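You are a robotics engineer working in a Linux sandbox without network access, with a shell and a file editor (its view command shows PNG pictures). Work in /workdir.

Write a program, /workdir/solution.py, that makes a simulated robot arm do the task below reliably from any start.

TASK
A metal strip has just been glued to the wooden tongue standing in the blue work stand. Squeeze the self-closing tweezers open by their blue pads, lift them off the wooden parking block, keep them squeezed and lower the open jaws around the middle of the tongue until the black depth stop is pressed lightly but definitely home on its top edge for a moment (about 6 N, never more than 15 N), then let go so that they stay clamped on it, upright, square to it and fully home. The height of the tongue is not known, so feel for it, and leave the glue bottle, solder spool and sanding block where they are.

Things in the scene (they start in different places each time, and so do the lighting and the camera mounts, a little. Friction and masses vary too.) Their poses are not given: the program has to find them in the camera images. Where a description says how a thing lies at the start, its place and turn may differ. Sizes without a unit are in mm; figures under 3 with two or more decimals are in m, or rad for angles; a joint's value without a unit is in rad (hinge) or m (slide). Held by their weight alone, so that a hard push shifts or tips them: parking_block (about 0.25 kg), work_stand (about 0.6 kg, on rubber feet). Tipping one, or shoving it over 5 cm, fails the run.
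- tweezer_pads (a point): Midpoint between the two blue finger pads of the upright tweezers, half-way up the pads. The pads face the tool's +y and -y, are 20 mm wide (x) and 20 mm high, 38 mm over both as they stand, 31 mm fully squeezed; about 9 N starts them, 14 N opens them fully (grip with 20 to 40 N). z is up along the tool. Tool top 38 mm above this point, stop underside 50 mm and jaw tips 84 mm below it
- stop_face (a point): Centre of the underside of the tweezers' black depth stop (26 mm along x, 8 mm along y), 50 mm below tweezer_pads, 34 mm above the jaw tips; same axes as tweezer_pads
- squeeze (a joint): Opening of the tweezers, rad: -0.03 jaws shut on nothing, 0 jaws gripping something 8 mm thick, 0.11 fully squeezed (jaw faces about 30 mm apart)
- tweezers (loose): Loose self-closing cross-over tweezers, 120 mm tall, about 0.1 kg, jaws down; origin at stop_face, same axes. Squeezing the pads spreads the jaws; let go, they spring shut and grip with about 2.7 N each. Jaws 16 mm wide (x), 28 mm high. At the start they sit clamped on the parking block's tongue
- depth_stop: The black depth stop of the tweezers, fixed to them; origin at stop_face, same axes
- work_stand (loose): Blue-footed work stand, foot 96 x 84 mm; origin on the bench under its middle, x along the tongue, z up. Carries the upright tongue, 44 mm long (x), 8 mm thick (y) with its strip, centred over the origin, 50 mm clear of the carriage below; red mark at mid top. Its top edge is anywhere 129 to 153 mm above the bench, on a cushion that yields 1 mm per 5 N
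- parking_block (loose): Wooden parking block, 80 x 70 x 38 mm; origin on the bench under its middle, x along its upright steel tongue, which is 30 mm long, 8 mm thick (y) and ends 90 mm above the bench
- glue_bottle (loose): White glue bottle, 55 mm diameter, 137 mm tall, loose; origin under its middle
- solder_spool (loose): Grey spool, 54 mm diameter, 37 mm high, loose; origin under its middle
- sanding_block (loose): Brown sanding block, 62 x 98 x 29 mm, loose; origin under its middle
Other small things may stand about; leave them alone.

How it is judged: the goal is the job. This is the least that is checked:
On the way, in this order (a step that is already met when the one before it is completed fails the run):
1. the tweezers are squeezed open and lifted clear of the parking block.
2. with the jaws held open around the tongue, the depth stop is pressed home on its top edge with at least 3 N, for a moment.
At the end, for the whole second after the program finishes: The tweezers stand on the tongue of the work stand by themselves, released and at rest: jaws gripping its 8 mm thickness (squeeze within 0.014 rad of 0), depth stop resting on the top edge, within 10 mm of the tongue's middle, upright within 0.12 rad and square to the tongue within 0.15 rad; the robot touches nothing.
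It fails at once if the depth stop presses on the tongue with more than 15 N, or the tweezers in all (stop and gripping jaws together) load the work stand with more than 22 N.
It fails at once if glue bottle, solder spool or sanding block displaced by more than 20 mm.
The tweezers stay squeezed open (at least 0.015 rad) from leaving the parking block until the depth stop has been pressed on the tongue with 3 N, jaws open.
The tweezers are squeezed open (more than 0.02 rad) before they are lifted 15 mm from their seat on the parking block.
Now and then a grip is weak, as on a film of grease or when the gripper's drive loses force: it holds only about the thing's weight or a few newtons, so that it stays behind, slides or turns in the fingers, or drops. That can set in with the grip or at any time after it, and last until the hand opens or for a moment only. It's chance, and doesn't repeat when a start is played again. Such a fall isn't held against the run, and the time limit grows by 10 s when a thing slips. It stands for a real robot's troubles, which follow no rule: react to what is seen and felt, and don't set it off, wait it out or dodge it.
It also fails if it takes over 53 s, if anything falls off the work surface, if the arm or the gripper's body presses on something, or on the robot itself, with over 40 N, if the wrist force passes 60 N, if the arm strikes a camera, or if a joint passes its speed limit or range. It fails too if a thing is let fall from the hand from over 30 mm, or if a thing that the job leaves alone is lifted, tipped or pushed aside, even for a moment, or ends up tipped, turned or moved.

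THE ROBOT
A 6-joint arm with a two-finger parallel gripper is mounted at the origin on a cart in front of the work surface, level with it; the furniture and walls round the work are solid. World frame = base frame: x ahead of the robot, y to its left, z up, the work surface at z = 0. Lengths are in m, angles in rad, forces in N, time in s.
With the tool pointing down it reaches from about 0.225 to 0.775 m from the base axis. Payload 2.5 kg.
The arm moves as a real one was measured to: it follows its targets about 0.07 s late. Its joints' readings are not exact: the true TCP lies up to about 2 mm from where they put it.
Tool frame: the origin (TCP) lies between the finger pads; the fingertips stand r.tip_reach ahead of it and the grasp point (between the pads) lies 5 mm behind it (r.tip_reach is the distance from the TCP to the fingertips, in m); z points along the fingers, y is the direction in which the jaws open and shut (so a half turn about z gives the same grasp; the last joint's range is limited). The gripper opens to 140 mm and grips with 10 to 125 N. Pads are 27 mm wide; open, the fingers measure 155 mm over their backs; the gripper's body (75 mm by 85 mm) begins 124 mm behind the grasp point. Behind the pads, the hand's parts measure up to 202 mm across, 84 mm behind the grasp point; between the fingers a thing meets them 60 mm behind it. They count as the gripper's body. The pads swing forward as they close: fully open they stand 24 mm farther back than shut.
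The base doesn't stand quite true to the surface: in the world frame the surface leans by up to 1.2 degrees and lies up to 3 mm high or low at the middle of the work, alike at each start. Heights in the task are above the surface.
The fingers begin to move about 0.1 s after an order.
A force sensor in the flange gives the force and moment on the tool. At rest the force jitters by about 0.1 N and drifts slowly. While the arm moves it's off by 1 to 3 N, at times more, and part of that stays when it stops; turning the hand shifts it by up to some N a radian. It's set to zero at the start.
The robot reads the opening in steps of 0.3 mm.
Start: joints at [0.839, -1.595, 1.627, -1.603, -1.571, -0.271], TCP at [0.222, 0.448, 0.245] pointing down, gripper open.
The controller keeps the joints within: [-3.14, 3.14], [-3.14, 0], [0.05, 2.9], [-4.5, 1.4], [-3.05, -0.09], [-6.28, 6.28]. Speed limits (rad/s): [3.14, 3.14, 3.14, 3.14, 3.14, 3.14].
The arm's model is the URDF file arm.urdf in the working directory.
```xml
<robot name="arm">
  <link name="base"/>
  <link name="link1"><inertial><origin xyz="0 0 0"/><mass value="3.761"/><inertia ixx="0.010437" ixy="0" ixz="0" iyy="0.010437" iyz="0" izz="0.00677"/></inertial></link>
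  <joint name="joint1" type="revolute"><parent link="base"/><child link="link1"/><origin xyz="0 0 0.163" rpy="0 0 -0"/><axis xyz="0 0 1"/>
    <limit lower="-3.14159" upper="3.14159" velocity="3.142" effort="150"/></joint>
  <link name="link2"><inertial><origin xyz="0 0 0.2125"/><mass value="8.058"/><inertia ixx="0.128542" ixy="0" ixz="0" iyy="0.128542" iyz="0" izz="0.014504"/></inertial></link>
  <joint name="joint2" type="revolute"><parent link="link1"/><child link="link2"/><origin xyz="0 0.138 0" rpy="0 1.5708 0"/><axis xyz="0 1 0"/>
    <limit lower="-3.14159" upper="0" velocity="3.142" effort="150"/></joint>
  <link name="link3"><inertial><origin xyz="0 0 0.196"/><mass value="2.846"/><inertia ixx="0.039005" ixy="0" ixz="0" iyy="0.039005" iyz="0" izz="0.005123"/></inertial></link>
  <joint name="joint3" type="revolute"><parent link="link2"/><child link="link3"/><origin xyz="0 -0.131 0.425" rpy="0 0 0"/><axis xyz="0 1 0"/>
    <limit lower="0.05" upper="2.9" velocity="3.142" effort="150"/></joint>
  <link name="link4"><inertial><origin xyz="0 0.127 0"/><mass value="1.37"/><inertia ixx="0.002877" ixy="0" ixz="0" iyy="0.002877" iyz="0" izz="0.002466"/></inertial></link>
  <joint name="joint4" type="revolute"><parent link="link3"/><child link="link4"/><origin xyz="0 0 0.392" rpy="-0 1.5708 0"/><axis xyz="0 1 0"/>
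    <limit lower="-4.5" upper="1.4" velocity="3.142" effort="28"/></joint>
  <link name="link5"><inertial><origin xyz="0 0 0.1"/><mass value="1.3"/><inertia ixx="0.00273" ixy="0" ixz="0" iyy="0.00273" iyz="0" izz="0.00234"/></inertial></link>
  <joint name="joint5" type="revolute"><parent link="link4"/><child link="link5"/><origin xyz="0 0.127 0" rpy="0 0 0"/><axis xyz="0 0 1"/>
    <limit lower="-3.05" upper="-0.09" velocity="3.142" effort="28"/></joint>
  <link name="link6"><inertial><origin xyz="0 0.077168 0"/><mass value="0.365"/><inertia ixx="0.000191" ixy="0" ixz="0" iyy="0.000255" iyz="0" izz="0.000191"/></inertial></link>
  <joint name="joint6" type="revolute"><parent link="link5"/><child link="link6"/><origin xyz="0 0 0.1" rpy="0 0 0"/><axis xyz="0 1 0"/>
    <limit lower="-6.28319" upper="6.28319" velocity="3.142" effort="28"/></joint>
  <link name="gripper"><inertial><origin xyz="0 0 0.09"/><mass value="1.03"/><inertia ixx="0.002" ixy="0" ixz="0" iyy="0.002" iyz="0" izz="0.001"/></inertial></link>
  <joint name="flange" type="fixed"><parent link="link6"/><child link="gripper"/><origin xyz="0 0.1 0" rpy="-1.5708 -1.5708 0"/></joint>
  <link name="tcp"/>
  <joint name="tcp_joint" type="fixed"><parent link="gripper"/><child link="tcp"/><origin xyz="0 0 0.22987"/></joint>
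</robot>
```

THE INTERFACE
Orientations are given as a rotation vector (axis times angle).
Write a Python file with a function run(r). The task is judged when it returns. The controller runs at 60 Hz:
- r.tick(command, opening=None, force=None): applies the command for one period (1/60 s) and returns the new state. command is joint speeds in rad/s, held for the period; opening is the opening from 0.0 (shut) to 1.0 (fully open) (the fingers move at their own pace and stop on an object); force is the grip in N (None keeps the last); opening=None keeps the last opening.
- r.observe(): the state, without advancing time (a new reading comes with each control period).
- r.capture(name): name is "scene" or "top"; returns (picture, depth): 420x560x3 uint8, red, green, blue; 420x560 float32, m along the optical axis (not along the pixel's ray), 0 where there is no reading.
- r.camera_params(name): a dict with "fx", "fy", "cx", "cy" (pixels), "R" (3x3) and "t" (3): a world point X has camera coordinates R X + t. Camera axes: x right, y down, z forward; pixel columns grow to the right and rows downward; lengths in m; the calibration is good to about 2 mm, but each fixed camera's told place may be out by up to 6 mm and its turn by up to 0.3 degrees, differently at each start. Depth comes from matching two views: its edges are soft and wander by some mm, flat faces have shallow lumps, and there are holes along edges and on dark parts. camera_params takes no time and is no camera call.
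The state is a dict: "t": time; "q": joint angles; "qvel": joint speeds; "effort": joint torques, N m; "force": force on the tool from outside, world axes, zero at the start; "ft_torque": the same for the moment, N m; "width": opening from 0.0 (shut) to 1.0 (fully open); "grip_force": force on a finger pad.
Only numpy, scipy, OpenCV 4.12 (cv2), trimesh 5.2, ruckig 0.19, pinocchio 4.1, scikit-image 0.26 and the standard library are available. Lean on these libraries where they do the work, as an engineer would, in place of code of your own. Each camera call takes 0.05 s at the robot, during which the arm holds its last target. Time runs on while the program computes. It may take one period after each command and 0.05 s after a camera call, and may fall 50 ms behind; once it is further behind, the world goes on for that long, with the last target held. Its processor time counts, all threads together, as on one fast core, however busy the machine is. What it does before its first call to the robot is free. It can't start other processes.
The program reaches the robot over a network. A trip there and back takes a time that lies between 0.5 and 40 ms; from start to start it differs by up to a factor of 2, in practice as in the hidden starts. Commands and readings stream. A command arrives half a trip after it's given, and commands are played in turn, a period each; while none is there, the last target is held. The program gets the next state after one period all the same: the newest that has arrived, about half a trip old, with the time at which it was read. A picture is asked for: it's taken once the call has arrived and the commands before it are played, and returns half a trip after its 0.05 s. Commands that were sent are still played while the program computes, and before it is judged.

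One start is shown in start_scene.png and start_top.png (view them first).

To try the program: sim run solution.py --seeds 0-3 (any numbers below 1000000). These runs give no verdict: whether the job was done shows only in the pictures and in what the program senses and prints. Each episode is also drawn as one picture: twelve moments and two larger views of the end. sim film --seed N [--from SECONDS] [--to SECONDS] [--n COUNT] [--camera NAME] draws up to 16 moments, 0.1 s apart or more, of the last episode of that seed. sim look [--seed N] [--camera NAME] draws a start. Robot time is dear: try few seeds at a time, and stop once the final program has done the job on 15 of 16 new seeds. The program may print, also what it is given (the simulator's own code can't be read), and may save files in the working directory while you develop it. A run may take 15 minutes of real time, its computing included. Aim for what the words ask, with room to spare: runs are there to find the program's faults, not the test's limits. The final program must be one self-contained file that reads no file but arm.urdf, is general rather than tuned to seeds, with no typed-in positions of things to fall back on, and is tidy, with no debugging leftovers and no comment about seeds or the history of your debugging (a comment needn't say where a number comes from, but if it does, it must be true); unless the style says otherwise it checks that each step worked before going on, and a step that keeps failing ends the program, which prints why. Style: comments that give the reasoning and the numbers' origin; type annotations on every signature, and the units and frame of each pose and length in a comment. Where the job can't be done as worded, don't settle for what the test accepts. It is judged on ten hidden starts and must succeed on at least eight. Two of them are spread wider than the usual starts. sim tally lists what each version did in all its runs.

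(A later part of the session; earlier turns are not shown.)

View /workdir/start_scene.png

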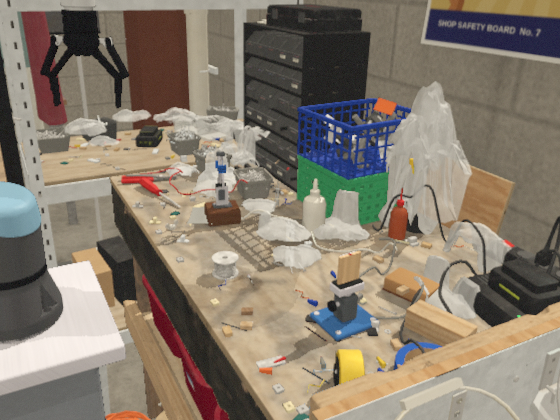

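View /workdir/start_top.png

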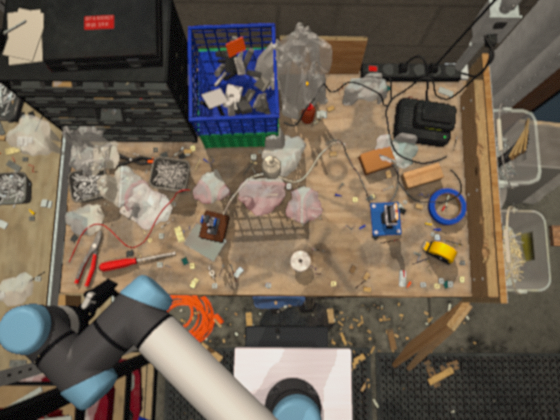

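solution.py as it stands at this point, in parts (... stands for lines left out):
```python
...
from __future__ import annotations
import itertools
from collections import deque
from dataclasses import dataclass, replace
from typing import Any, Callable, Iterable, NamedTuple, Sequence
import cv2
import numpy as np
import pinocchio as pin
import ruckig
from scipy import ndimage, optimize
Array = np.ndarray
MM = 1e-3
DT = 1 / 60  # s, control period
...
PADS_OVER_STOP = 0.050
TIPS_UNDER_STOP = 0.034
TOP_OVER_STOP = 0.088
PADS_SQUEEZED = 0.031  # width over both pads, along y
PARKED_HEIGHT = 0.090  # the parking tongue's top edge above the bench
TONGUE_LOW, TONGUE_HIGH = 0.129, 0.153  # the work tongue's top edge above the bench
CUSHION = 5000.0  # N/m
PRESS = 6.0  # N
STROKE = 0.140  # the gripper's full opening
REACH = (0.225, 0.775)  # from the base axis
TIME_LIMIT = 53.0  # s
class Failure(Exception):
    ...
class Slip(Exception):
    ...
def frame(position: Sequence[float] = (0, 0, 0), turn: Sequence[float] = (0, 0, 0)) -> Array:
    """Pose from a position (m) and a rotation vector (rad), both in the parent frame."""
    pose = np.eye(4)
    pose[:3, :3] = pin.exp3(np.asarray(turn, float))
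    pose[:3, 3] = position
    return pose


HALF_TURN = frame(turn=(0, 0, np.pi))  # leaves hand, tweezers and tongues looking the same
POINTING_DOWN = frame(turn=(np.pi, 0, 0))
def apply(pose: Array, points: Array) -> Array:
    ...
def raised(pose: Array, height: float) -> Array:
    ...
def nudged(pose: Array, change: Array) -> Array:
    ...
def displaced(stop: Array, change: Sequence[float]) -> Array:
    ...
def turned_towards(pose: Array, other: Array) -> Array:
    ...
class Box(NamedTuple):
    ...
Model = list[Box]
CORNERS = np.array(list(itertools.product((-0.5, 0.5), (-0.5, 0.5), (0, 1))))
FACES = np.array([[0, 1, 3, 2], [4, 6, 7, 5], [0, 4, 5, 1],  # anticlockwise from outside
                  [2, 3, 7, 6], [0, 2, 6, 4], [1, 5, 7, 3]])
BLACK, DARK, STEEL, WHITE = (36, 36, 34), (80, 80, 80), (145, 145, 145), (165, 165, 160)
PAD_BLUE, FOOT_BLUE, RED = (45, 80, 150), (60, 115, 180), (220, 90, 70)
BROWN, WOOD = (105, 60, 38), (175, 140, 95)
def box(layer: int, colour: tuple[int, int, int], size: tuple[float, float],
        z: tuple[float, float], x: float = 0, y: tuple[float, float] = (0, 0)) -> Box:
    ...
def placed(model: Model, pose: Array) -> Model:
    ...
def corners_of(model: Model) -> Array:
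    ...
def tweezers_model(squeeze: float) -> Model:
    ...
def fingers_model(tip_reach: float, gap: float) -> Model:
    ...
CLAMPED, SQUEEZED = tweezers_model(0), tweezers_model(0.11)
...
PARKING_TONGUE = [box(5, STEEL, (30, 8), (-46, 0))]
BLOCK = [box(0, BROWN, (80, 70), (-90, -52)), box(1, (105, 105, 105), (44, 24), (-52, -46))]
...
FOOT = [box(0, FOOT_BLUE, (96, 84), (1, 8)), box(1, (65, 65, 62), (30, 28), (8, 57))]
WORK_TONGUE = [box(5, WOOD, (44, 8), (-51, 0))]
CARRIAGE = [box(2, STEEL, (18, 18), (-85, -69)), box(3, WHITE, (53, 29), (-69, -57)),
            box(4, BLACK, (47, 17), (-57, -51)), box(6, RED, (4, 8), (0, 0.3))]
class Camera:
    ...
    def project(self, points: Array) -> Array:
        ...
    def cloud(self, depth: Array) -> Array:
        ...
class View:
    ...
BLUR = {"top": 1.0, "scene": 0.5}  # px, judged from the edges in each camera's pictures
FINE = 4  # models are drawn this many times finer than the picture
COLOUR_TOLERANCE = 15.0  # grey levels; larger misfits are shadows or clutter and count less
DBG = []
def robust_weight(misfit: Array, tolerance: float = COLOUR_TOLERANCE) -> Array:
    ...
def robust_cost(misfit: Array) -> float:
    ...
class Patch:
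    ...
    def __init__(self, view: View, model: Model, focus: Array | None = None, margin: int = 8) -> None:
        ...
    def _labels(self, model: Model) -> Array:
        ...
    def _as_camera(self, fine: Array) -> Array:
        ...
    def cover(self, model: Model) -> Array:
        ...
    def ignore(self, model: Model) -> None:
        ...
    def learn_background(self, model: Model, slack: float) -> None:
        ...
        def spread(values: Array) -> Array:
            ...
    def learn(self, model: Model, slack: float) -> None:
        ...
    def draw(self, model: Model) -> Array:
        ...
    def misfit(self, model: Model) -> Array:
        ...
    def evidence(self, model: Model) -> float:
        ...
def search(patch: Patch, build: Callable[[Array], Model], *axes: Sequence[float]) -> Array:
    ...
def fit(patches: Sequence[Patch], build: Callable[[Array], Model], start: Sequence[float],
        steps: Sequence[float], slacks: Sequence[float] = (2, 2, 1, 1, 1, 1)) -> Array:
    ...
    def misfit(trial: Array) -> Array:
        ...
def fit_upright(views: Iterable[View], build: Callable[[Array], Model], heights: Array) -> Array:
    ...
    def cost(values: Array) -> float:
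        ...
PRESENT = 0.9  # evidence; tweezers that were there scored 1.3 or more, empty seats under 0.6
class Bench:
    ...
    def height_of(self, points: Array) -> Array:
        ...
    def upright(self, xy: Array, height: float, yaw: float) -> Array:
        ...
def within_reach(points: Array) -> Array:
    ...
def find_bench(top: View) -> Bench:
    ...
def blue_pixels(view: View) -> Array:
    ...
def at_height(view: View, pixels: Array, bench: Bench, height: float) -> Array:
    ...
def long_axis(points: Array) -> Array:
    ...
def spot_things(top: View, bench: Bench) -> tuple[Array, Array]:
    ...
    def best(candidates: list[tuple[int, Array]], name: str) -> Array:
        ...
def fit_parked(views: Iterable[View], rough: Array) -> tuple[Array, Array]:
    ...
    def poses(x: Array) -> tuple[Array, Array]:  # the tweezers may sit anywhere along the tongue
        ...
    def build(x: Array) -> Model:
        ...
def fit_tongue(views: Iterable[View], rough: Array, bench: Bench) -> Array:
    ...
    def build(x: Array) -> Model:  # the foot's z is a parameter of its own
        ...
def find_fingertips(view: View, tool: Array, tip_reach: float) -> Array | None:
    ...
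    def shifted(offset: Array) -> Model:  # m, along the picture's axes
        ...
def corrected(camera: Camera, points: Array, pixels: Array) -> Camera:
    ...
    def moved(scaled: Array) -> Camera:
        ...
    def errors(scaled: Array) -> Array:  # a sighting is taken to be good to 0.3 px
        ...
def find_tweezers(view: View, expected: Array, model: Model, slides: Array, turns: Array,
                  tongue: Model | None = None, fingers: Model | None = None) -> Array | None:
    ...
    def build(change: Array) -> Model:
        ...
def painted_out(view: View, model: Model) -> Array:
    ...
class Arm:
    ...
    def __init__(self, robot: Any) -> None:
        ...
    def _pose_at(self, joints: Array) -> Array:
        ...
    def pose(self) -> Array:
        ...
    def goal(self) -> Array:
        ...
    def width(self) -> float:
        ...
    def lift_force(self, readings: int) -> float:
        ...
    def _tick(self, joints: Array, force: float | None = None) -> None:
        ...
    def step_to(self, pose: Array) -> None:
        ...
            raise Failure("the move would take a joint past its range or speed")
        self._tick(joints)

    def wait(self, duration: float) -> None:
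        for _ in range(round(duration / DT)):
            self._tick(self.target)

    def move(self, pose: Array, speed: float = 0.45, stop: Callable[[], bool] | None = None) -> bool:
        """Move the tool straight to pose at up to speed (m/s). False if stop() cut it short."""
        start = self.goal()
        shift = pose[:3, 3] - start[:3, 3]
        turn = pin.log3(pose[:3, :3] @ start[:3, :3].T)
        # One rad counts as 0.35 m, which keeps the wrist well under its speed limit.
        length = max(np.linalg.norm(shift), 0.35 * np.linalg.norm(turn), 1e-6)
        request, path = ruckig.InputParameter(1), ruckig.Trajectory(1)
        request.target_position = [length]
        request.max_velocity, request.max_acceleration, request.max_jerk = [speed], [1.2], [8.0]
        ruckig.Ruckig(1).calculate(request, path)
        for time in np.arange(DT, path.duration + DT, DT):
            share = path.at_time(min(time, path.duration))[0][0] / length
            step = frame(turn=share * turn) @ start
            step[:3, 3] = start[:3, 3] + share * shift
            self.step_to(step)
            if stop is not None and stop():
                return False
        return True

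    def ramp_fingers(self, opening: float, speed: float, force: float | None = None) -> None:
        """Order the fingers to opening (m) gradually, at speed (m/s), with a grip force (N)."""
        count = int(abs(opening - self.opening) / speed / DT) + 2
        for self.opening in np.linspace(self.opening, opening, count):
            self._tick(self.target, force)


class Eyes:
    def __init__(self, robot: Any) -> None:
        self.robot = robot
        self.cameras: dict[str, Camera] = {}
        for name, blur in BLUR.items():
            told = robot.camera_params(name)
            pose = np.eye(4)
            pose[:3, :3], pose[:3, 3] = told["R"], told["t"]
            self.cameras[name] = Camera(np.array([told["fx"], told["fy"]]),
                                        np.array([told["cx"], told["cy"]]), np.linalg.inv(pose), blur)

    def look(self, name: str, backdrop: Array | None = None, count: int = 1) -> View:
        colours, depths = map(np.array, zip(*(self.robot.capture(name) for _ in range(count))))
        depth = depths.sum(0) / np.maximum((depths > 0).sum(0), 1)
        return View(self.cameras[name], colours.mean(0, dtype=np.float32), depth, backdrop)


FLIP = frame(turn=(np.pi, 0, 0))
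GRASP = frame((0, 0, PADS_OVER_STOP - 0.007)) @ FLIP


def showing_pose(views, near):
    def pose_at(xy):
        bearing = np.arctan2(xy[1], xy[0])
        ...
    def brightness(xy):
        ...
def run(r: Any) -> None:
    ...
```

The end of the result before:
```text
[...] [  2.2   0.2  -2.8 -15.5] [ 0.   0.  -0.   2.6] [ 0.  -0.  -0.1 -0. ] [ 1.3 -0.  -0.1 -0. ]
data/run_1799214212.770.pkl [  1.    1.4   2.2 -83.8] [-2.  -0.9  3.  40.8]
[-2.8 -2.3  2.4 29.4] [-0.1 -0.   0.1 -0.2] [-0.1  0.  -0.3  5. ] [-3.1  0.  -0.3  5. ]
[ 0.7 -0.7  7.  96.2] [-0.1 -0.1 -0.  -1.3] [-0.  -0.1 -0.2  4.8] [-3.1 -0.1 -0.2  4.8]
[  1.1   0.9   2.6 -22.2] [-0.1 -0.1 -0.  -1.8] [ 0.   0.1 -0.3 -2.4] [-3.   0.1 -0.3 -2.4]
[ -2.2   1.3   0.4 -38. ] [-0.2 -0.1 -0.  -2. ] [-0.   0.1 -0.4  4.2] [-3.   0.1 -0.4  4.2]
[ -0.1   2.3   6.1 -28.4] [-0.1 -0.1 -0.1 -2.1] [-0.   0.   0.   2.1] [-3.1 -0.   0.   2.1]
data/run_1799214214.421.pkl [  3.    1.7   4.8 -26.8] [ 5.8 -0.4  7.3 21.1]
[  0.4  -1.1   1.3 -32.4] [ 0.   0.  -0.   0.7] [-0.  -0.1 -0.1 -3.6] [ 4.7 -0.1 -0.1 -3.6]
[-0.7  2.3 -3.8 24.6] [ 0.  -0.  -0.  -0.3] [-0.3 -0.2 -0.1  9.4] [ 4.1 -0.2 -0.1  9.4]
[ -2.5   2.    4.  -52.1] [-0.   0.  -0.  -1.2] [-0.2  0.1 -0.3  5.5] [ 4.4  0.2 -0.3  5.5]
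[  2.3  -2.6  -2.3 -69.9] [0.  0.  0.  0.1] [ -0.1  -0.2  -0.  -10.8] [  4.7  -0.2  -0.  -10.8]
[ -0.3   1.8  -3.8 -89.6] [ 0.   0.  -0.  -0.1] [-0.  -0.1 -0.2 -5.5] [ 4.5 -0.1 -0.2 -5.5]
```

```bash
cd /workdir; python3 - <<'E'
s=open('dev/part_job.py').read()
s=s[:s.index('FLIP = frame')]
s=s.replace('''    def move(self, pose: Array, speed: float = 0.45, stop: Callable[[], bool] | None = None) -> bool:
        """Move the tool straight to pose at up to speed (m/s). False if stop() cut it short."""''','''    def move(self, pose: Array, speed: float = 0.45, acceleration: float = 1.2,
             stop: Callable[[], bool] | None = None) -> bool:
        """Move the tool straight to pose within speed (m/s) and acceleration (m/s^2).

        Returns False if stop() cut the move short.
        """''')
s=s.replace('''        request.max_velocity, request.max_acceleration, request.max_jerk = [speed], [1.2], [8.0]
''','''        request.max_velocity, request.max_acceleration = [speed], [acceleration]
        request.max_jerk = [acceleration / 0.15]  # full acceleration builds up over 0.15 s
''')
s=s.replace('''class Eyes:
''','''class Eyes:
    """The two fixed cameras, with their poses as best known."""

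''').replace('''            pose = np.eye(4)
            pose[:3, :3], pose[:3, 3] = told["R"], told["t"]
            self.cameras[name] = Camera(np.array([told["fx"], told["fy"]]),
                                        np.array([told["cx"], told["cy"]]), np.linalg.inv(pose), blur)

    def look(self, name: str, backdrop: Array | None = None, count: int = 1) -> View:
''','''            world_to_camera = np.eye(4)
            world_to_camera[:3, :3], world_to_camera[:3, 3] = told["R"], told["t"]
            self.cameras[name] = Camera(np.array([told["fx"], told["fy"]]),
                                        np.array([told["cx"], told["cy"]]),
                                        np.linalg.inv(world_to_camera), blur)
        self.backdrops: dict[str, Array] = {}

    def look(self, name: str, count: int = 1) -> View:
        """The average of count pictures from one camera."""
''').replace("depth, backdrop)","depth,\n                    self.backdrops.get(name))")
s+='''# --------------------------------------------------------------------------------------- job

# Tool pose in the tweezers' frame. The TCP is 8 mm under the pads' middle: the grasp point then
# is on the pads, and the fingertips stay clear of the legs, which spread lower down.
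GRASP = frame((0, 0, PADS_OVER_STOP - 0.008)) @ POINTING_DOWN
GRIP_FORCE = 35.0  # N, within the 20 to 40 asked for
CLEAR_OPENING = 0.065  # m; 13 mm beside each relaxed pad
# Height of the stop above the bench while carried, m: the jaws clear the highest tongue, and so
# the bottle, by 35 mm, which is as far as the tweezers can slide before they drop.
CARRY_HEIGHT = TONGUE_HIGH + TIPS_UNDER_STOP + 0.035
GENTLE = 0.6  # m/s^2; with the tweezers in hand, adds only 6 % to their weight
ATTEMPTS = 4


class Job:
    def __init__(self, robot: Any) -> None:
        self.arm, self.eyes, self.tip_reach = Arm(robot), Eyes(robot), robot.tip_reach
        self.grasp = GRASP  # tool pose in the tweezers' frame, as best known
        self.bench = Bench(np.zeros(3))
        self.parking_tongue, self.tongue = np.eye(4), np.eye(4)  # poses, set by survey()

    # -- looking

    def survey(self) -> Array:
        """Correct the cameras and locate everything. Returns the pose of the parked tweezers."""
        views = {name: self.eyes.look(name, count=2) for name in BLUR}
        self.eyes.backdrops = {name: view.colour for name, view in views.items()}
        self.correct_cameras(views, spot_things(views["top"], find_bench(views["top"])))
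        views = {name: replace(view, camera=self.eyes.cameras[name]) for name, view in views.items()}
        bench = find_bench(views["top"])
        rough_tweezers, rough_tongue = spot_things(views["top"], bench)
        self.parking_tongue, tweezers = fit_parked(views.values(), rough_tweezers)
        # Depth gives the bench's lean well, but the parking block gives its height better.
        self.bench = Bench(bench.plane + (0, 0, bench.height_of(tweezers[:3, 3]) - PARKED_HEIGHT))
        self.tongue = fit_tongue(views.values(), rough_tongue, self.bench)
        self.eyes.backdrops = {name: painted_out(view, placed(CLAMPED, tweezers))
                               for name, view in views.items()}
        print("survey", self.bench.plane*1e3, tweezers[:3, 3]*1e3, round(np.arctan2(tweezers[1,0],tweezers[0,0]),2), self.tongue[:3, 3]*1e3, round(np.arctan2(self.tongue[1,0],self.tongue[0,0]),2))
        return tweezers

    def correct_cameras(self, views: dict[str, View], things: Sequence[Array]) -> None:
        """Show both cameras the shut fingertips near each thing (a pose), and correct them."""
        sightings: dict[str, list[tuple[Array, Array]]] = {name: [] for name in views}
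        self.arm.opening = 0.0
        here = self.arm.pose()[:3, 3]
        for thing in sorted(things, key=lambda pose: np.linalg.norm(pose[:3, 3] - here)):
            unseen = list(views)
            for pose in showing_poses(views, thing[:2, 3])[:3]:
                self.arm.move(pose)
                self.arm.wait(0.25)
                for name in tuple(unseen):
                    pixel = find_fingertips(self.eyes.look(name), self.arm.pose(), self.tip_reach)
                    print(name, None if pixel is None else pixel - self.eyes.cameras[name].project(self.arm.pose()[:3, 3]), end="; ")
                    if pixel is not None:
                        sightings[name].append((self.arm.pose()[:3, 3], pixel))
                        unseen.remove(name)
                if not unseen:
                    break
        for name, seen in sightings.items():
            if not seen:
                raise Failure(f"the {name} camera does not see the fingertips")
            self.eyes.cameras[name] = corrected(self.eyes.cameras[name], *map(np.array, zip(*seen)))

    def faces_camera(self, pose: Array) -> float:
        """Cosine between the pose's y and the level line of sight; near 0 it is seen edge on."""
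        sight = pose[:2, 3] - self.eyes.cameras["scene"].pose[:2, 3]
        return abs(pose[:2, 1] @ sight) / np.linalg.norm(sight)

    def look_in_hand(self) -> None:
        """See whether the tweezers have slid or turned in the fingers, and allow for it."""
        self.arm.wait(0.2)
        tool = self.arm.pose()
        expected = tool @ np.linalg.inv(self.grasp)
        fingers = placed(fingers_model(self.tip_reach, PADS_SQUEEZED), tool)
        change = find_tweezers(self.eyes.look("scene"), expected, SQUEEZED,
                               np.arange(-32, 21, 4) * MM, np.arange(-6, 7) * 0.08, fingers=fingers)
        self.check_grip("above the tongue")
        if change is None:
            print("The tweezers are felt in the hand but not seen; going on by feel.")
            return
        seen = displaced(np.eye(4), change)  # in the expected frame
        if abs(change[2]) < 0.07:  # rad; within the scatter of the measurement, so no turn
            seen = frame(seen[:3, 3])
        self.grasp = np.linalg.inv(seen) @ self.grasp

    def look_on(self, seat: Array, tongue: Model) -> Array | None:
        """How the released tweezers are displaced() from the seat (a tongue's pose), if there."""
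        turns = np.arange(-4, 5) * 0.08 if self.faces_camera(seat) > 0.4 else np.zeros(1)
        return find_tweezers(self.eyes.look("scene"), seat, CLAMPED, np.arange(-4, 29, 4) * MM,
                             turns, tongue=placed(tongue, seat))

    # -- handling

    def tweezers(self) -> Array:
        """Commanded pose of the tweezers in the hand."""
        return self.arm.goal() @ np.linalg.inv(self.grasp)

    def above(self, pose: Array, height: float) -> Array:
        """The pose, moved along its z to height (m) above the bench."""
        return raised(pose, height - self.bench.height_of(pose[:3, 3]))

    def squeezing(self) -> bool:
        """Whether the fingers are on the pads with the jaws open."""
        return abs(self.arm.width() - PADS_SQUEEZED) < 0.003 and self.arm.state["grip_force"] > 9

    def check_grip(self, when: str) -> None:
        if not self.squeezing():
            raise Slip(f"grip lost {when} ({self.arm.width() / MM:.0f} mm, "
                       f"{self.arm.state['grip_force']:.0f} N)")

    def carry(self, pose: Array, speed: float, when: str, limit: float = np.inf) -> bool:
        """Take the tweezers to pose at speed (m/s). False if pushed back by over limit (N)."""
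        tare = self.arm.lift_force(10)
        arrived = self.arm.move(pose @ self.grasp, speed, GENTLE, lambda: (
            not self.squeezing() or self.arm.lift_force(3) - tare > limit))
        self.check_grip(when)
        return arrived

    def pick(self, tweezers: Array) -> None:
        """Squeeze the tweezers that stand at the given pose, and lift them to carrying height."""
        arm, self.grasp = self.arm, GRASP
        tweezers = turned_towards(tweezers, self.tweezers())
        arm.opening = CLEAR_OPENING
        arm.move(raised(tweezers, 0.08) @ GRASP)  # fingertips 20 mm over their top
        arm.wait(0.15)
        tare = arm.lift_force(5)
        # The wrist force is up to 3 N off while moving, so only 6 N counts as a touch.
        if not arm.move(tweezers @ GRASP, 0.1, GENTLE, lambda: arm.lift_force(3) - tare > 6):
            raise Slip("the fingers met something on the way down to the pads")
        arm.wait(0.1)
        # The last stretch is slow, so that the first finger to touch does not rock the block.
        arm.ramp_fingers(0.044, 0.1, GRIP_FORCE)
        arm.ramp_fingers(0.023, 0.03)
        arm.wait(0.25)
        self.check_grip("on squeezing")
        self.carry(self.above(tweezers, max(CARRY_HEIGHT, self.bench.height_of(tweezers[:3, 3]))),
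                   0.12, "on lifting")

    def lower_around_tongue(self) -> Array:
        """Bring the open jaws around the tongue, the stop 8 mm short. Returns the aimed pose."""
        aim = turned_towards(self.tongue, self.tweezers())
        for _ in range(3):
            # Edge on, a turn in the fingers could not be seen: turn no further than needed.
            hover = self.above(aim, CARRY_HEIGHT)
            options = (hover @ frame(turn=(0, 0, yaw)) for yaw in (0, -0.3, 0.3, -0.6, 0.6, -0.9, 0.9))
            self.carry(next(p for p in options if self.faces_camera(p) > 0.7), 0.4, "on the way")
            self.look_in_hand()
            self.carry(self.above(aim, TONGUE_HIGH + TIPS_UNDER_STOP + 0.008), 0.15, "on lining up")
            self.arm.wait(0.3)
            # The arm stops about 0.13 s after a touch; at 12 mm/s the cushion adds 8 N by then.
            if self.carry(raised(aim, 0.008), 0.012, "on lowering", limit=2.5):
                return aim
            print("Touched before the stop was near the tongue; backing off to look again.")
            self.carry(self.above(aim, CARRY_HEIGHT), 0.1, "on backing off")
        raise Failure("the jaws keep meeting something above the tongue")

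    def press(self, aim: Array) -> None:
        """Feel for the top edge along the aimed pose's z, and press the stop on it."""
        self.arm.wait(0.4)
        tare = self.arm.lift_force(15)
        start, travel, pressed = self.tweezers(), 0.0, 0.0  # pose, m, s
        while pressed < 1.0:
            force = self.arm.lift_force(3) - tare
            # 0.8 mm/s per N: 5 mm/s in free air; on the cushion the force closes in with a time
            # constant of 0.25 s, about twice the arm's lag, so that it hardly overshoots.
            travel += np.clip(0.0008 * (PRESS - force), -0.01, 0.005) * DT
            # In a weak grip the tweezers slide up, at most 22 mm, until the hand backs them.
            if travel > 0.038:
                raise Failure("the stop does not meet the top edge")
            self.arm.step_to(raised(start, -travel) @ self.grasp)
            self.check_grip("on pressing")
            pressed = pressed + DT if force > 0.7 * PRESS else max(pressed - 2 * DT, 0)
        print(f"Pressed home with {self.arm.lift_force(15) - tare:.1f} N.", (np.linalg.inv(aim) @ self.tweezers())[:3, 3] * 1e3, self.arm.state["t"])
        # The closing pads shove the stop down by about 1 mm, so ease off to half first.
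        self.carry(raised(self.tweezers(), 0.5 * PRESS / CUSHION), 0.005, "on easing off")

    def let_go(self) -> None:
        """Let the jaws close slowly, then take the hand straight up, clear of the tweezers."""
        arm = self.arm
        arm.opening = arm.width()
        arm.ramp_fingers(0.042, 0.02)
        arm.ramp_fingers(CLEAR_OPENING, 0.1)
        arm.wait(0.25)
        clear = self.bench.height_of(self.tongue[:3, 3]) + TOP_OVER_STOP + self.tip_reach + 0.035
        tool = arm.goal()
        rise = max(clear - self.bench.height_of(tool[:3, 3]), 0)
        arm.move(frame(rise * self.tongue[:3, 2]) @ tool, 0.25)
        arm.wait(0.15)

    def seated_well(self, change: Array) -> bool:
        """Whether tweezers so displaced() on the tongue are home, central and upright."""
        stop = displaced(np.eye(4), change)[:3, 3]  # m, tongue frame
        edge_on = self.faces_camera(self.tongue) <= 0.4
        return stop[2] < 0.005 and (edge_on or (abs(stop[0]) < 0.007 and abs(change[2]) < 0.09))

    def transfer(self, tweezers: Array) -> None:
        """Do the job from the tweezers' pose, starting again wherever a slip leaves them."""
        for _ in range(ATTEMPTS):
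            pressed = False
            try:
                self.pick(tweezers)
                self.press(self.lower_around_tongue())
                pressed = True
            except Slip as slip:
                print(f"Slip at {self.arm.state['t']:.1f} s: {slip}.")
            self.let_go()
            if (change := self.look_on(self.tongue, WORK_TONGUE)) is not None:
                if pressed and self.seated_well(change):
                    print("The tweezers stand on the tongue.")
                    return
                tweezers = displaced(self.tongue, change)
            elif (change := self.look_on(self.parking_tongue, PARKING_TONGUE)) is not None:
                tweezers = displaced(self.parking_tongue, change)
            else:
                self.eyes.look("top")
                raise Failure("the tweezers are on neither tongue")
        raise Failure(f"the tweezers are not seated after {ATTEMPTS} attempts")


def showing_poses(views: dict[str, View], near: Array) -> list[Array]:
    """Tool poses, best first, that show the fingertips to both cameras near world xy (m).

    The hand leans outwards so that the arm does not hide its tips from above, and these stay
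    30 mm over the parked tweezers. A bright backdrop sets the black fingers off.
    """
    height, lean = 0.228, 0.6  # m in the world, rad
    cloud = views["top"].camera.cloud(views["top"].depth)[views["top"].depth > 0]
    tall = cloud[cloud[:, 2] > 0.2][::5, :2]

    def merit(xy: Array) -> float:
        brightness = []
        for view in views.values():
            column, row = view.camera.project(np.r_[xy, height]).round().astype(int)
            brightness.append(np.percentile(view.colour[row - 9:row + 10, column - 9:column + 10], 20))
        return min(*brightness, 110) - 200 * np.linalg.norm(xy - near)  # grey levels

    spots = [xy for xy in near + 0.03 * np.array(list(itertools.product(range(-4, 5), repeat=2)))
             if 0.45 < np.linalg.norm(xy) < 0.65  # any nearer, the leaning wrist folds the arm up
             and np.all(np.linalg.norm(tall - xy, axis=1) > 0.1)]
    return [frame((*xy, height), (0, 0, np.arctan2(xy[1], xy[0]))) @ frame(turn=(0, -lean, 0))
            @ POINTING_DOWN for xy in sorted(spots, key=merit, reverse=True)]


def run(r: Any) -> None:
    np.set_printoptions(precision=1, suppress=True, linewidth=160)
    cv2.setNumThreads(1)  # the pictures are small; threads would only add processor time
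    job = Job(r)
    try:
        job.transfer(job.survey())
    except Failure as failure:
        print(f"Giving up: {failure}.")
'''
open('dev/part_job.py','w').write(s)
E
cat > dev/go.sh <<'E'
cd /workdir; cat dev/part_vision.py dev/part_job.py > solution.py; cat solution.py dev/rec.py > dev/rec_run.py; sim run dev/rec_run.py --seeds $1 | grep -v '^seed.*drawn'
E
sh dev/go.sh 3-10
```

```text
seed 3: ran (23.67 s, 1.43 s of it while the program computed)
  peaks (forces smoothed over 0.04 s; joint_speed as a share of its limit): {'wrist_N': 7.14, 'joint_speed': 0.46}
  printed:
    top [2.1 1. ]; scene [-1.5  1.6]; top [1.7 0.6]; scene [-1.8  1.4]; survey [-3.8  2.9 -0.5] [426.1  61.9  88.1] -0.34 [ 412.4 -127.8  141.2] 0.08
    evidence 1.66 [-0.7  3.2  5.9]
    Pressed home with 6.0 N. [-0.  -0.  -0.1] 19.875
    evidence 1.91 [-0.2  0.7 -9.9]
    The tweezers stand on the tongue.
    saved data/run_1799214839.185.pkl
seed 4: ran (23.44 s, 1.27 s of it while the program computed)
  peaks (forces smoothed over 0.04 s; joint_speed as a share of its limit): {'wrist_N': 7.25, 'joint_speed': 0.46}
  printed:
    top [1.  2.8]; scene [-2.7 -0.2]; top [-1.3  4.2]; scene [-3.2 -0.3]; survey [-1.6  3.2 -2.4] [541.3 -84.6  86.5] -0.34 [480.7 284.1 147.2] -0.43
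    evidence 2.24 [ 0.5  2.8 -0.7]
    Pressed home with 5.9 N. [-0.   0.  -0.9] 19.6917
    evidence 1.83 [-0.5  0.1 11.5]
    The tweezers stand on the tongue.
    saved data/run_1799214841.073.pkl
seed 5: ran (23.75 s, 1.62 s of it while the program computed)
  peaks (forces smoothed over 0.04 s; joint_speed as a share of its limit): {'wrist_N': 7.68, 'joint_speed': 0.44}
  printed:
    top [0.8 1.7]; scene [-0.6  0.6]; top [-1.  2.]; scene [-0.5  0.5]; survey [-2.   4.1 -1.5] [578.5  83.4  87.7] -0.46 [ 442.4 -260.6  149.6] -0.21
    evidence 2.9 [0.7 2.9 2.5]
    Pressed home with 6.0 N. [-0.  -0.  -0.3] 19.9417
    evidence 2.18 [0.3 0.4 1. ]
    The tweezers stand on the tongue.
    saved data/run_1799214840.401.pkl
seed 6: ran (23.12 s, 1.36 s of it while the program computed)
  peaks (forces smoothed over 0.04 s; joint_speed as a share of its limit): {'wrist_N': 7.4, 'joint_speed': 0.43}
  printed:
    top [1.2 0.9]; scene [-1.2 -1.4]; top [0.4 0.6]; scene [-1. -2.]; survey [ 1.1  3.3 -2.2] [ 494.7 -188.4   87.7] -0.21 [489.5 177.  151.9] -0.13
    evidence 2.76 [0.5 1.8 7.4]
    Pressed home with 5.9 N. [-0.  -0.  -1.2] 19.3667
    evidence 1.83 [-0.3  0.2  7. ]
    The tweezers stand on the tongue.
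    saved data/run_1799214842.542.pkl
seed 7: ran (24.99 s, 1.67 s of it while the program computed)
  peaks (forces smoothed over 0.04 s; joint_speed as a share of its limit): {'wrist_N': 7.32, 'joint_speed': 0.37}
  printed:
    top [0.5 1. ]; scene [-0.3  0.3]; top [-0.7  0.4]; scene [-1.3  1.2]; survey [ 0.5  4.9 -2.5] [508.3 151.5  88.6] 0.34 [ 447.4 -268.8  136.1] -0.28
    evidence 2.94 [-1.9  2.5  6.7]
    Pressed home with 5.9 N. [ 0.  -0.   0.3] 21.1667
    evidence 2.24 [ 0.3  0.4 -0.9]
    The tweezers stand on the tongue.
    saved data/run_1799214876.878.pkl
seed 8: ran (25.31 s, 1.31 s of it while the program computed)
  peaks (forces smoothed over 0.04 s; joint_speed as a share of its limit): {'wrist_N': 6.92, 'joint_speed': 0.41}
  printed:
    top [1.5 1. ]; scene [1.2 0.4]; top [0.6 1.5]; scene [ 1.3 -0.2]; survey [-1.7  5.9 -0.1] [ 442.8 -230.4   87.8] -0.15 [450.  210.1 132.3] 0.29
    evidence 2.12 [-0.5  1.2 -3.8]
    Pressed home with 5.9 N. [ 0.  -0.  -0.5] 21.5333
    evidence 1.82 [ -0.5   0.5 -11.6]
    The tweezers stand on the tongue.
    saved data/run_1799214877.400.pkl
seed 9: ran (25.0 s, 1.57 s of it while the program computed)
  peaks (forces smoothed over 0.04 s; joint_speed as a share of its limit): {'wrist_N': 8.14, 'joint_speed': 0.35}
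  printed:
    top [-0.1 -1.7]; scene [-2.2 -2.4]; top [-1.3 -1.5]; scene [-3.3 -2.1]; survey [-2.2  3.2 -1.1] [499.3 188.4  88.4] 0.41 [ 587.  -220.6  145.4] 0.29
    evidence 1.73 [ 0.9  1.9 24.2]
    Pressed home with 5.9 N. [ 0.   0.  -1.4] 21.2167
    evidence 1.28 [-0.8  0.5 31.1]
    The tweezers stand on the tongue.
    saved data/run_1799214877.394.pkl
seed 10: ran (24.77 s, 1.37 s of it while the program computed)
  peaks (forces smoothed over 0.04 s; joint_speed as a share of its limit): {'wrist_N': 6.84, 'joint_speed': 0.5}
  printed:
    top [-0.1  1.4]; scene [ 0.3 -3. ]; top [-1.6  1.3]; scene [-0.6 -3. ]; survey [-2.6  7.8  0.2] [ 420.5 -266.5   87. ] 0.37 [563.3  99.5 145.2] -0.37
    evidence 0.96 [ 0.4  0.7 22.4]
    Pressed home with 6.0 N. [ 0.  -0.  -2.1] 21.0083
    evidence 1.45 [ -0.4   0.2 -11.4]
    The tweezers stand on the tongue.
    saved data/run_1799214876.868.pkl
8 run
```

```bash
cd /workdir; cat >> dev/rec.py <<'E'
E
cat > dev/inject.py <<'E'


import random as _rn
_tick=_Rec.tick
def _itick(s,c,opening=None,force=None):
    st=s.__dict__.setdefault('inj',dict(t0=None,done=False))
    t=s.last['t']
    if st['t0'] is None and s.last['grip_force']>25 and s.last['width']>.15:
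        st['t0']=t;st['mode']=_rn.SystemRandom().choice(MODES);st['at']=t+_rn.SystemRandom().uniform(*st['mode'][1]);print('INJECT',st['mode'][0],round(st['at'],2))
    if st['t0'] is not None and t>=st['at'] and not st['done']:
        if st['mode'][0]=='weak':
            if opening>.28: st['done']=True
            else: opening=.262
        elif t<st['at']+.25: opening=.33
        else: st['done']=True
    return _tick(s,c,opening,force)
_Rec.tick=_itick
E
cat > dev/inj.sh <<'E'
cd /workdir; cat dev/part_vision.py dev/part_job.py > solution.py; (cat solution.py dev/rec.py; echo "MODES=$2"; cat dev/inject.py) > dev/inj_run.py; sim run dev/inj_run.py --seeds $1 | grep -v '^seed.*drawn'
E
sh dev/inj.sh 3 "[('stay',(.3,.4))]"; sh dev/inj.sh 4 "[('tongue',(8.5,9))]"; sh dev/inj.sh 5-8 "[('drop',(1.8,3.2))]"
```

```text
seed 3: ran (29.26 s, 1.7 s of it while the program computed)
  peaks (forces smoothed over 0.04 s; joint_speed as a share of its limit): {'wrist_N': 7.97, 'joint_speed': 0.46}
  printed:
    top [2.1 1.1]; scene [-1.6  1.6]; top [1.6 0.7]; scene [-1.8  1.4]; survey [-4.1  2.5 -0.3] [426.1  61.8  88.1] -0.34 [ 412.5 -127.8  141.2] 0.09
    INJECT stay 8.54
    Slip at 8.7 s: grip lost on lifting (37 mm, 12 N).
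    evidence -1.66 [  6.3  -7.5 -54.6]
    evidence 2.6 [-4.6  0.6 -1.2]
    evidence 1.62 [-0.6  2.8  7.7]
    Pressed home with 6.0 N. [ 0.   0.  -0.4] 25.4667
    evidence 1.93 [ -0.3   0.7 -14.3]
    The tweezers stand on the tongue.
    saved data/run_1799214968.552.pkl
1 run
seed 4: ran (34.95 s, 1.42 s of it while the program computed)
  peaks (forces smoothed over 0.04 s; joint_speed as a share of its limit): {'wrist_N': 8.54, 'joint_speed': 0.46}
  printed:
    top [1.  2.8]; scene [-2.7 -0.2]; top [-1.3  4.2]; scene [-3.2 -0.2]; survey [-0.9  3.3 -2.7] [541.2 -84.6  86.6] -0.34 [480.6 284.  147.3] -0.43
    INJECT tongue 16.79
    evidence 2.15 [ -1.1   2.7 -25.3]
    Slip at 16.9 s: grip lost on pressing (35 mm, 14 N).
    evidence 1.99 [-0.8  3.6  6.7]
    evidence 2.29 [1.3 0.9 5. ]
    Pressed home with 5.7 N. [ 0.  -0.  -1.9] 31.2
    evidence 1.81 [-0.6  0.3  9.4]
    The tweezers stand on the tongue.
    saved data/run_1799215007.522.pkl
1 run
seed 5: ran (15.03 s, 1.34 s of it while the program computed)
  peaks (forces smoothed over 0.04 s; joint_speed as a share of its limit): {'wrist_N': 6.26, 'joint_speed': 0.44}
  printed:
    top [0.8 1.7]; scene [-0.7  0.6]; top [-1.  2.]; scene [-0.6  0.5]; survey [-3.1  4.2 -0.8] [578.4  83.3  87.8] -0.46 [ 442.5 -260.7  149.6] -0.21
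    INJECT drop 11.46
    Slip at 11.6 s: grip lost on the way (35 mm, 14 N).
    evidence -1.74 [   8.2   -2.8 -111. ]
    evidence -0.08 [ 3.5 -2.5 64.6]
    Giving up: the tweezers are on neither tongue.
    saved data/run_1799215033.325.pkl
seed 6: ran (14.39 s, 1.28 s of it while the program computed)
  peaks (forces smoothed over 0.04 s; joint_speed as a share of its limit): {'wrist_N': 5.95, 'joint_speed': 0.43}
  printed:
    top [1.2 0.9]; scene [-1.2 -1.4]; top [0.4 0.6]; scene [-1. -2.]; survey [ 1.7  3.4 -2.5] [ 494.7 -188.4   87.7] -0.21 [489.4 177.  151.9] -0.13
    INJECT drop 10.85
    Slip at 11.0 s: grip lost on the way (35 mm, 14 N).
    evidence -1.88 [  -3.2   -6.7 -309.9]
    evidence -1.15 [  -3.5   -6.3 -264.7]
    Giving up: the tweezers are on neither tongue.
    saved data/run_1799215033.222.pkl
seed 7: ran (15.24 s, 1.32 s of it while the program computed)
  peaks (forces smoothed over 0.04 s; joint_speed as a share of its limit): {'wrist_N': 4.79, 'joint_speed': 0.37}
  printed:
    top [0.5 1. ]; scene [-0.3  0.3]; top [-0.7  0.4]; scene [-1.4  1.2]; survey [ 1.6  5.1 -3. ] [508.3 151.5  88.6] 0.34 [ 447.5 -268.8  136.1] -0.28
    INJECT drop 11.78
    Slip at 11.9 s: grip lost on the way (35 mm, 14 N).
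    evidence -1.43 [  -7.4   -7.7 -158.5]
    evidence -0.38 [-0.  -2.5 15.6]
    Giving up: the tweezers are on neither tongue.
    saved data/run_1799215034.186.pkl
seed 8: ran (14.51 s, 1.32 s of it while the program computed)
  peaks (forces smoothed over 0.04 s; joint_speed as a share of its limit): {'wrist_N': 6.51, 'joint_speed': 0.41}
  printed:
    top [1.5 1. ]; scene [1.2 0.4]; top [0.6 1.5]; scene [ 1.3 -0.2]; survey [-1.7  5.9 -0.1] [ 442.8 -230.4   87.8] -0.15 [450.  210.1 132.3] 0.29
    INJECT drop 11.11
    Slip at 11.3 s: grip lost on the way (35 mm, 14 N).
    evidence -1.61 [  -8.1   -8.5 -285.3]
    evidence -1.51 [  7.8  -6.6 -69. ]
    Giving up: the tweezers are on neither tongue.
    saved data/run_1799215030.848.pkl
4 run
```

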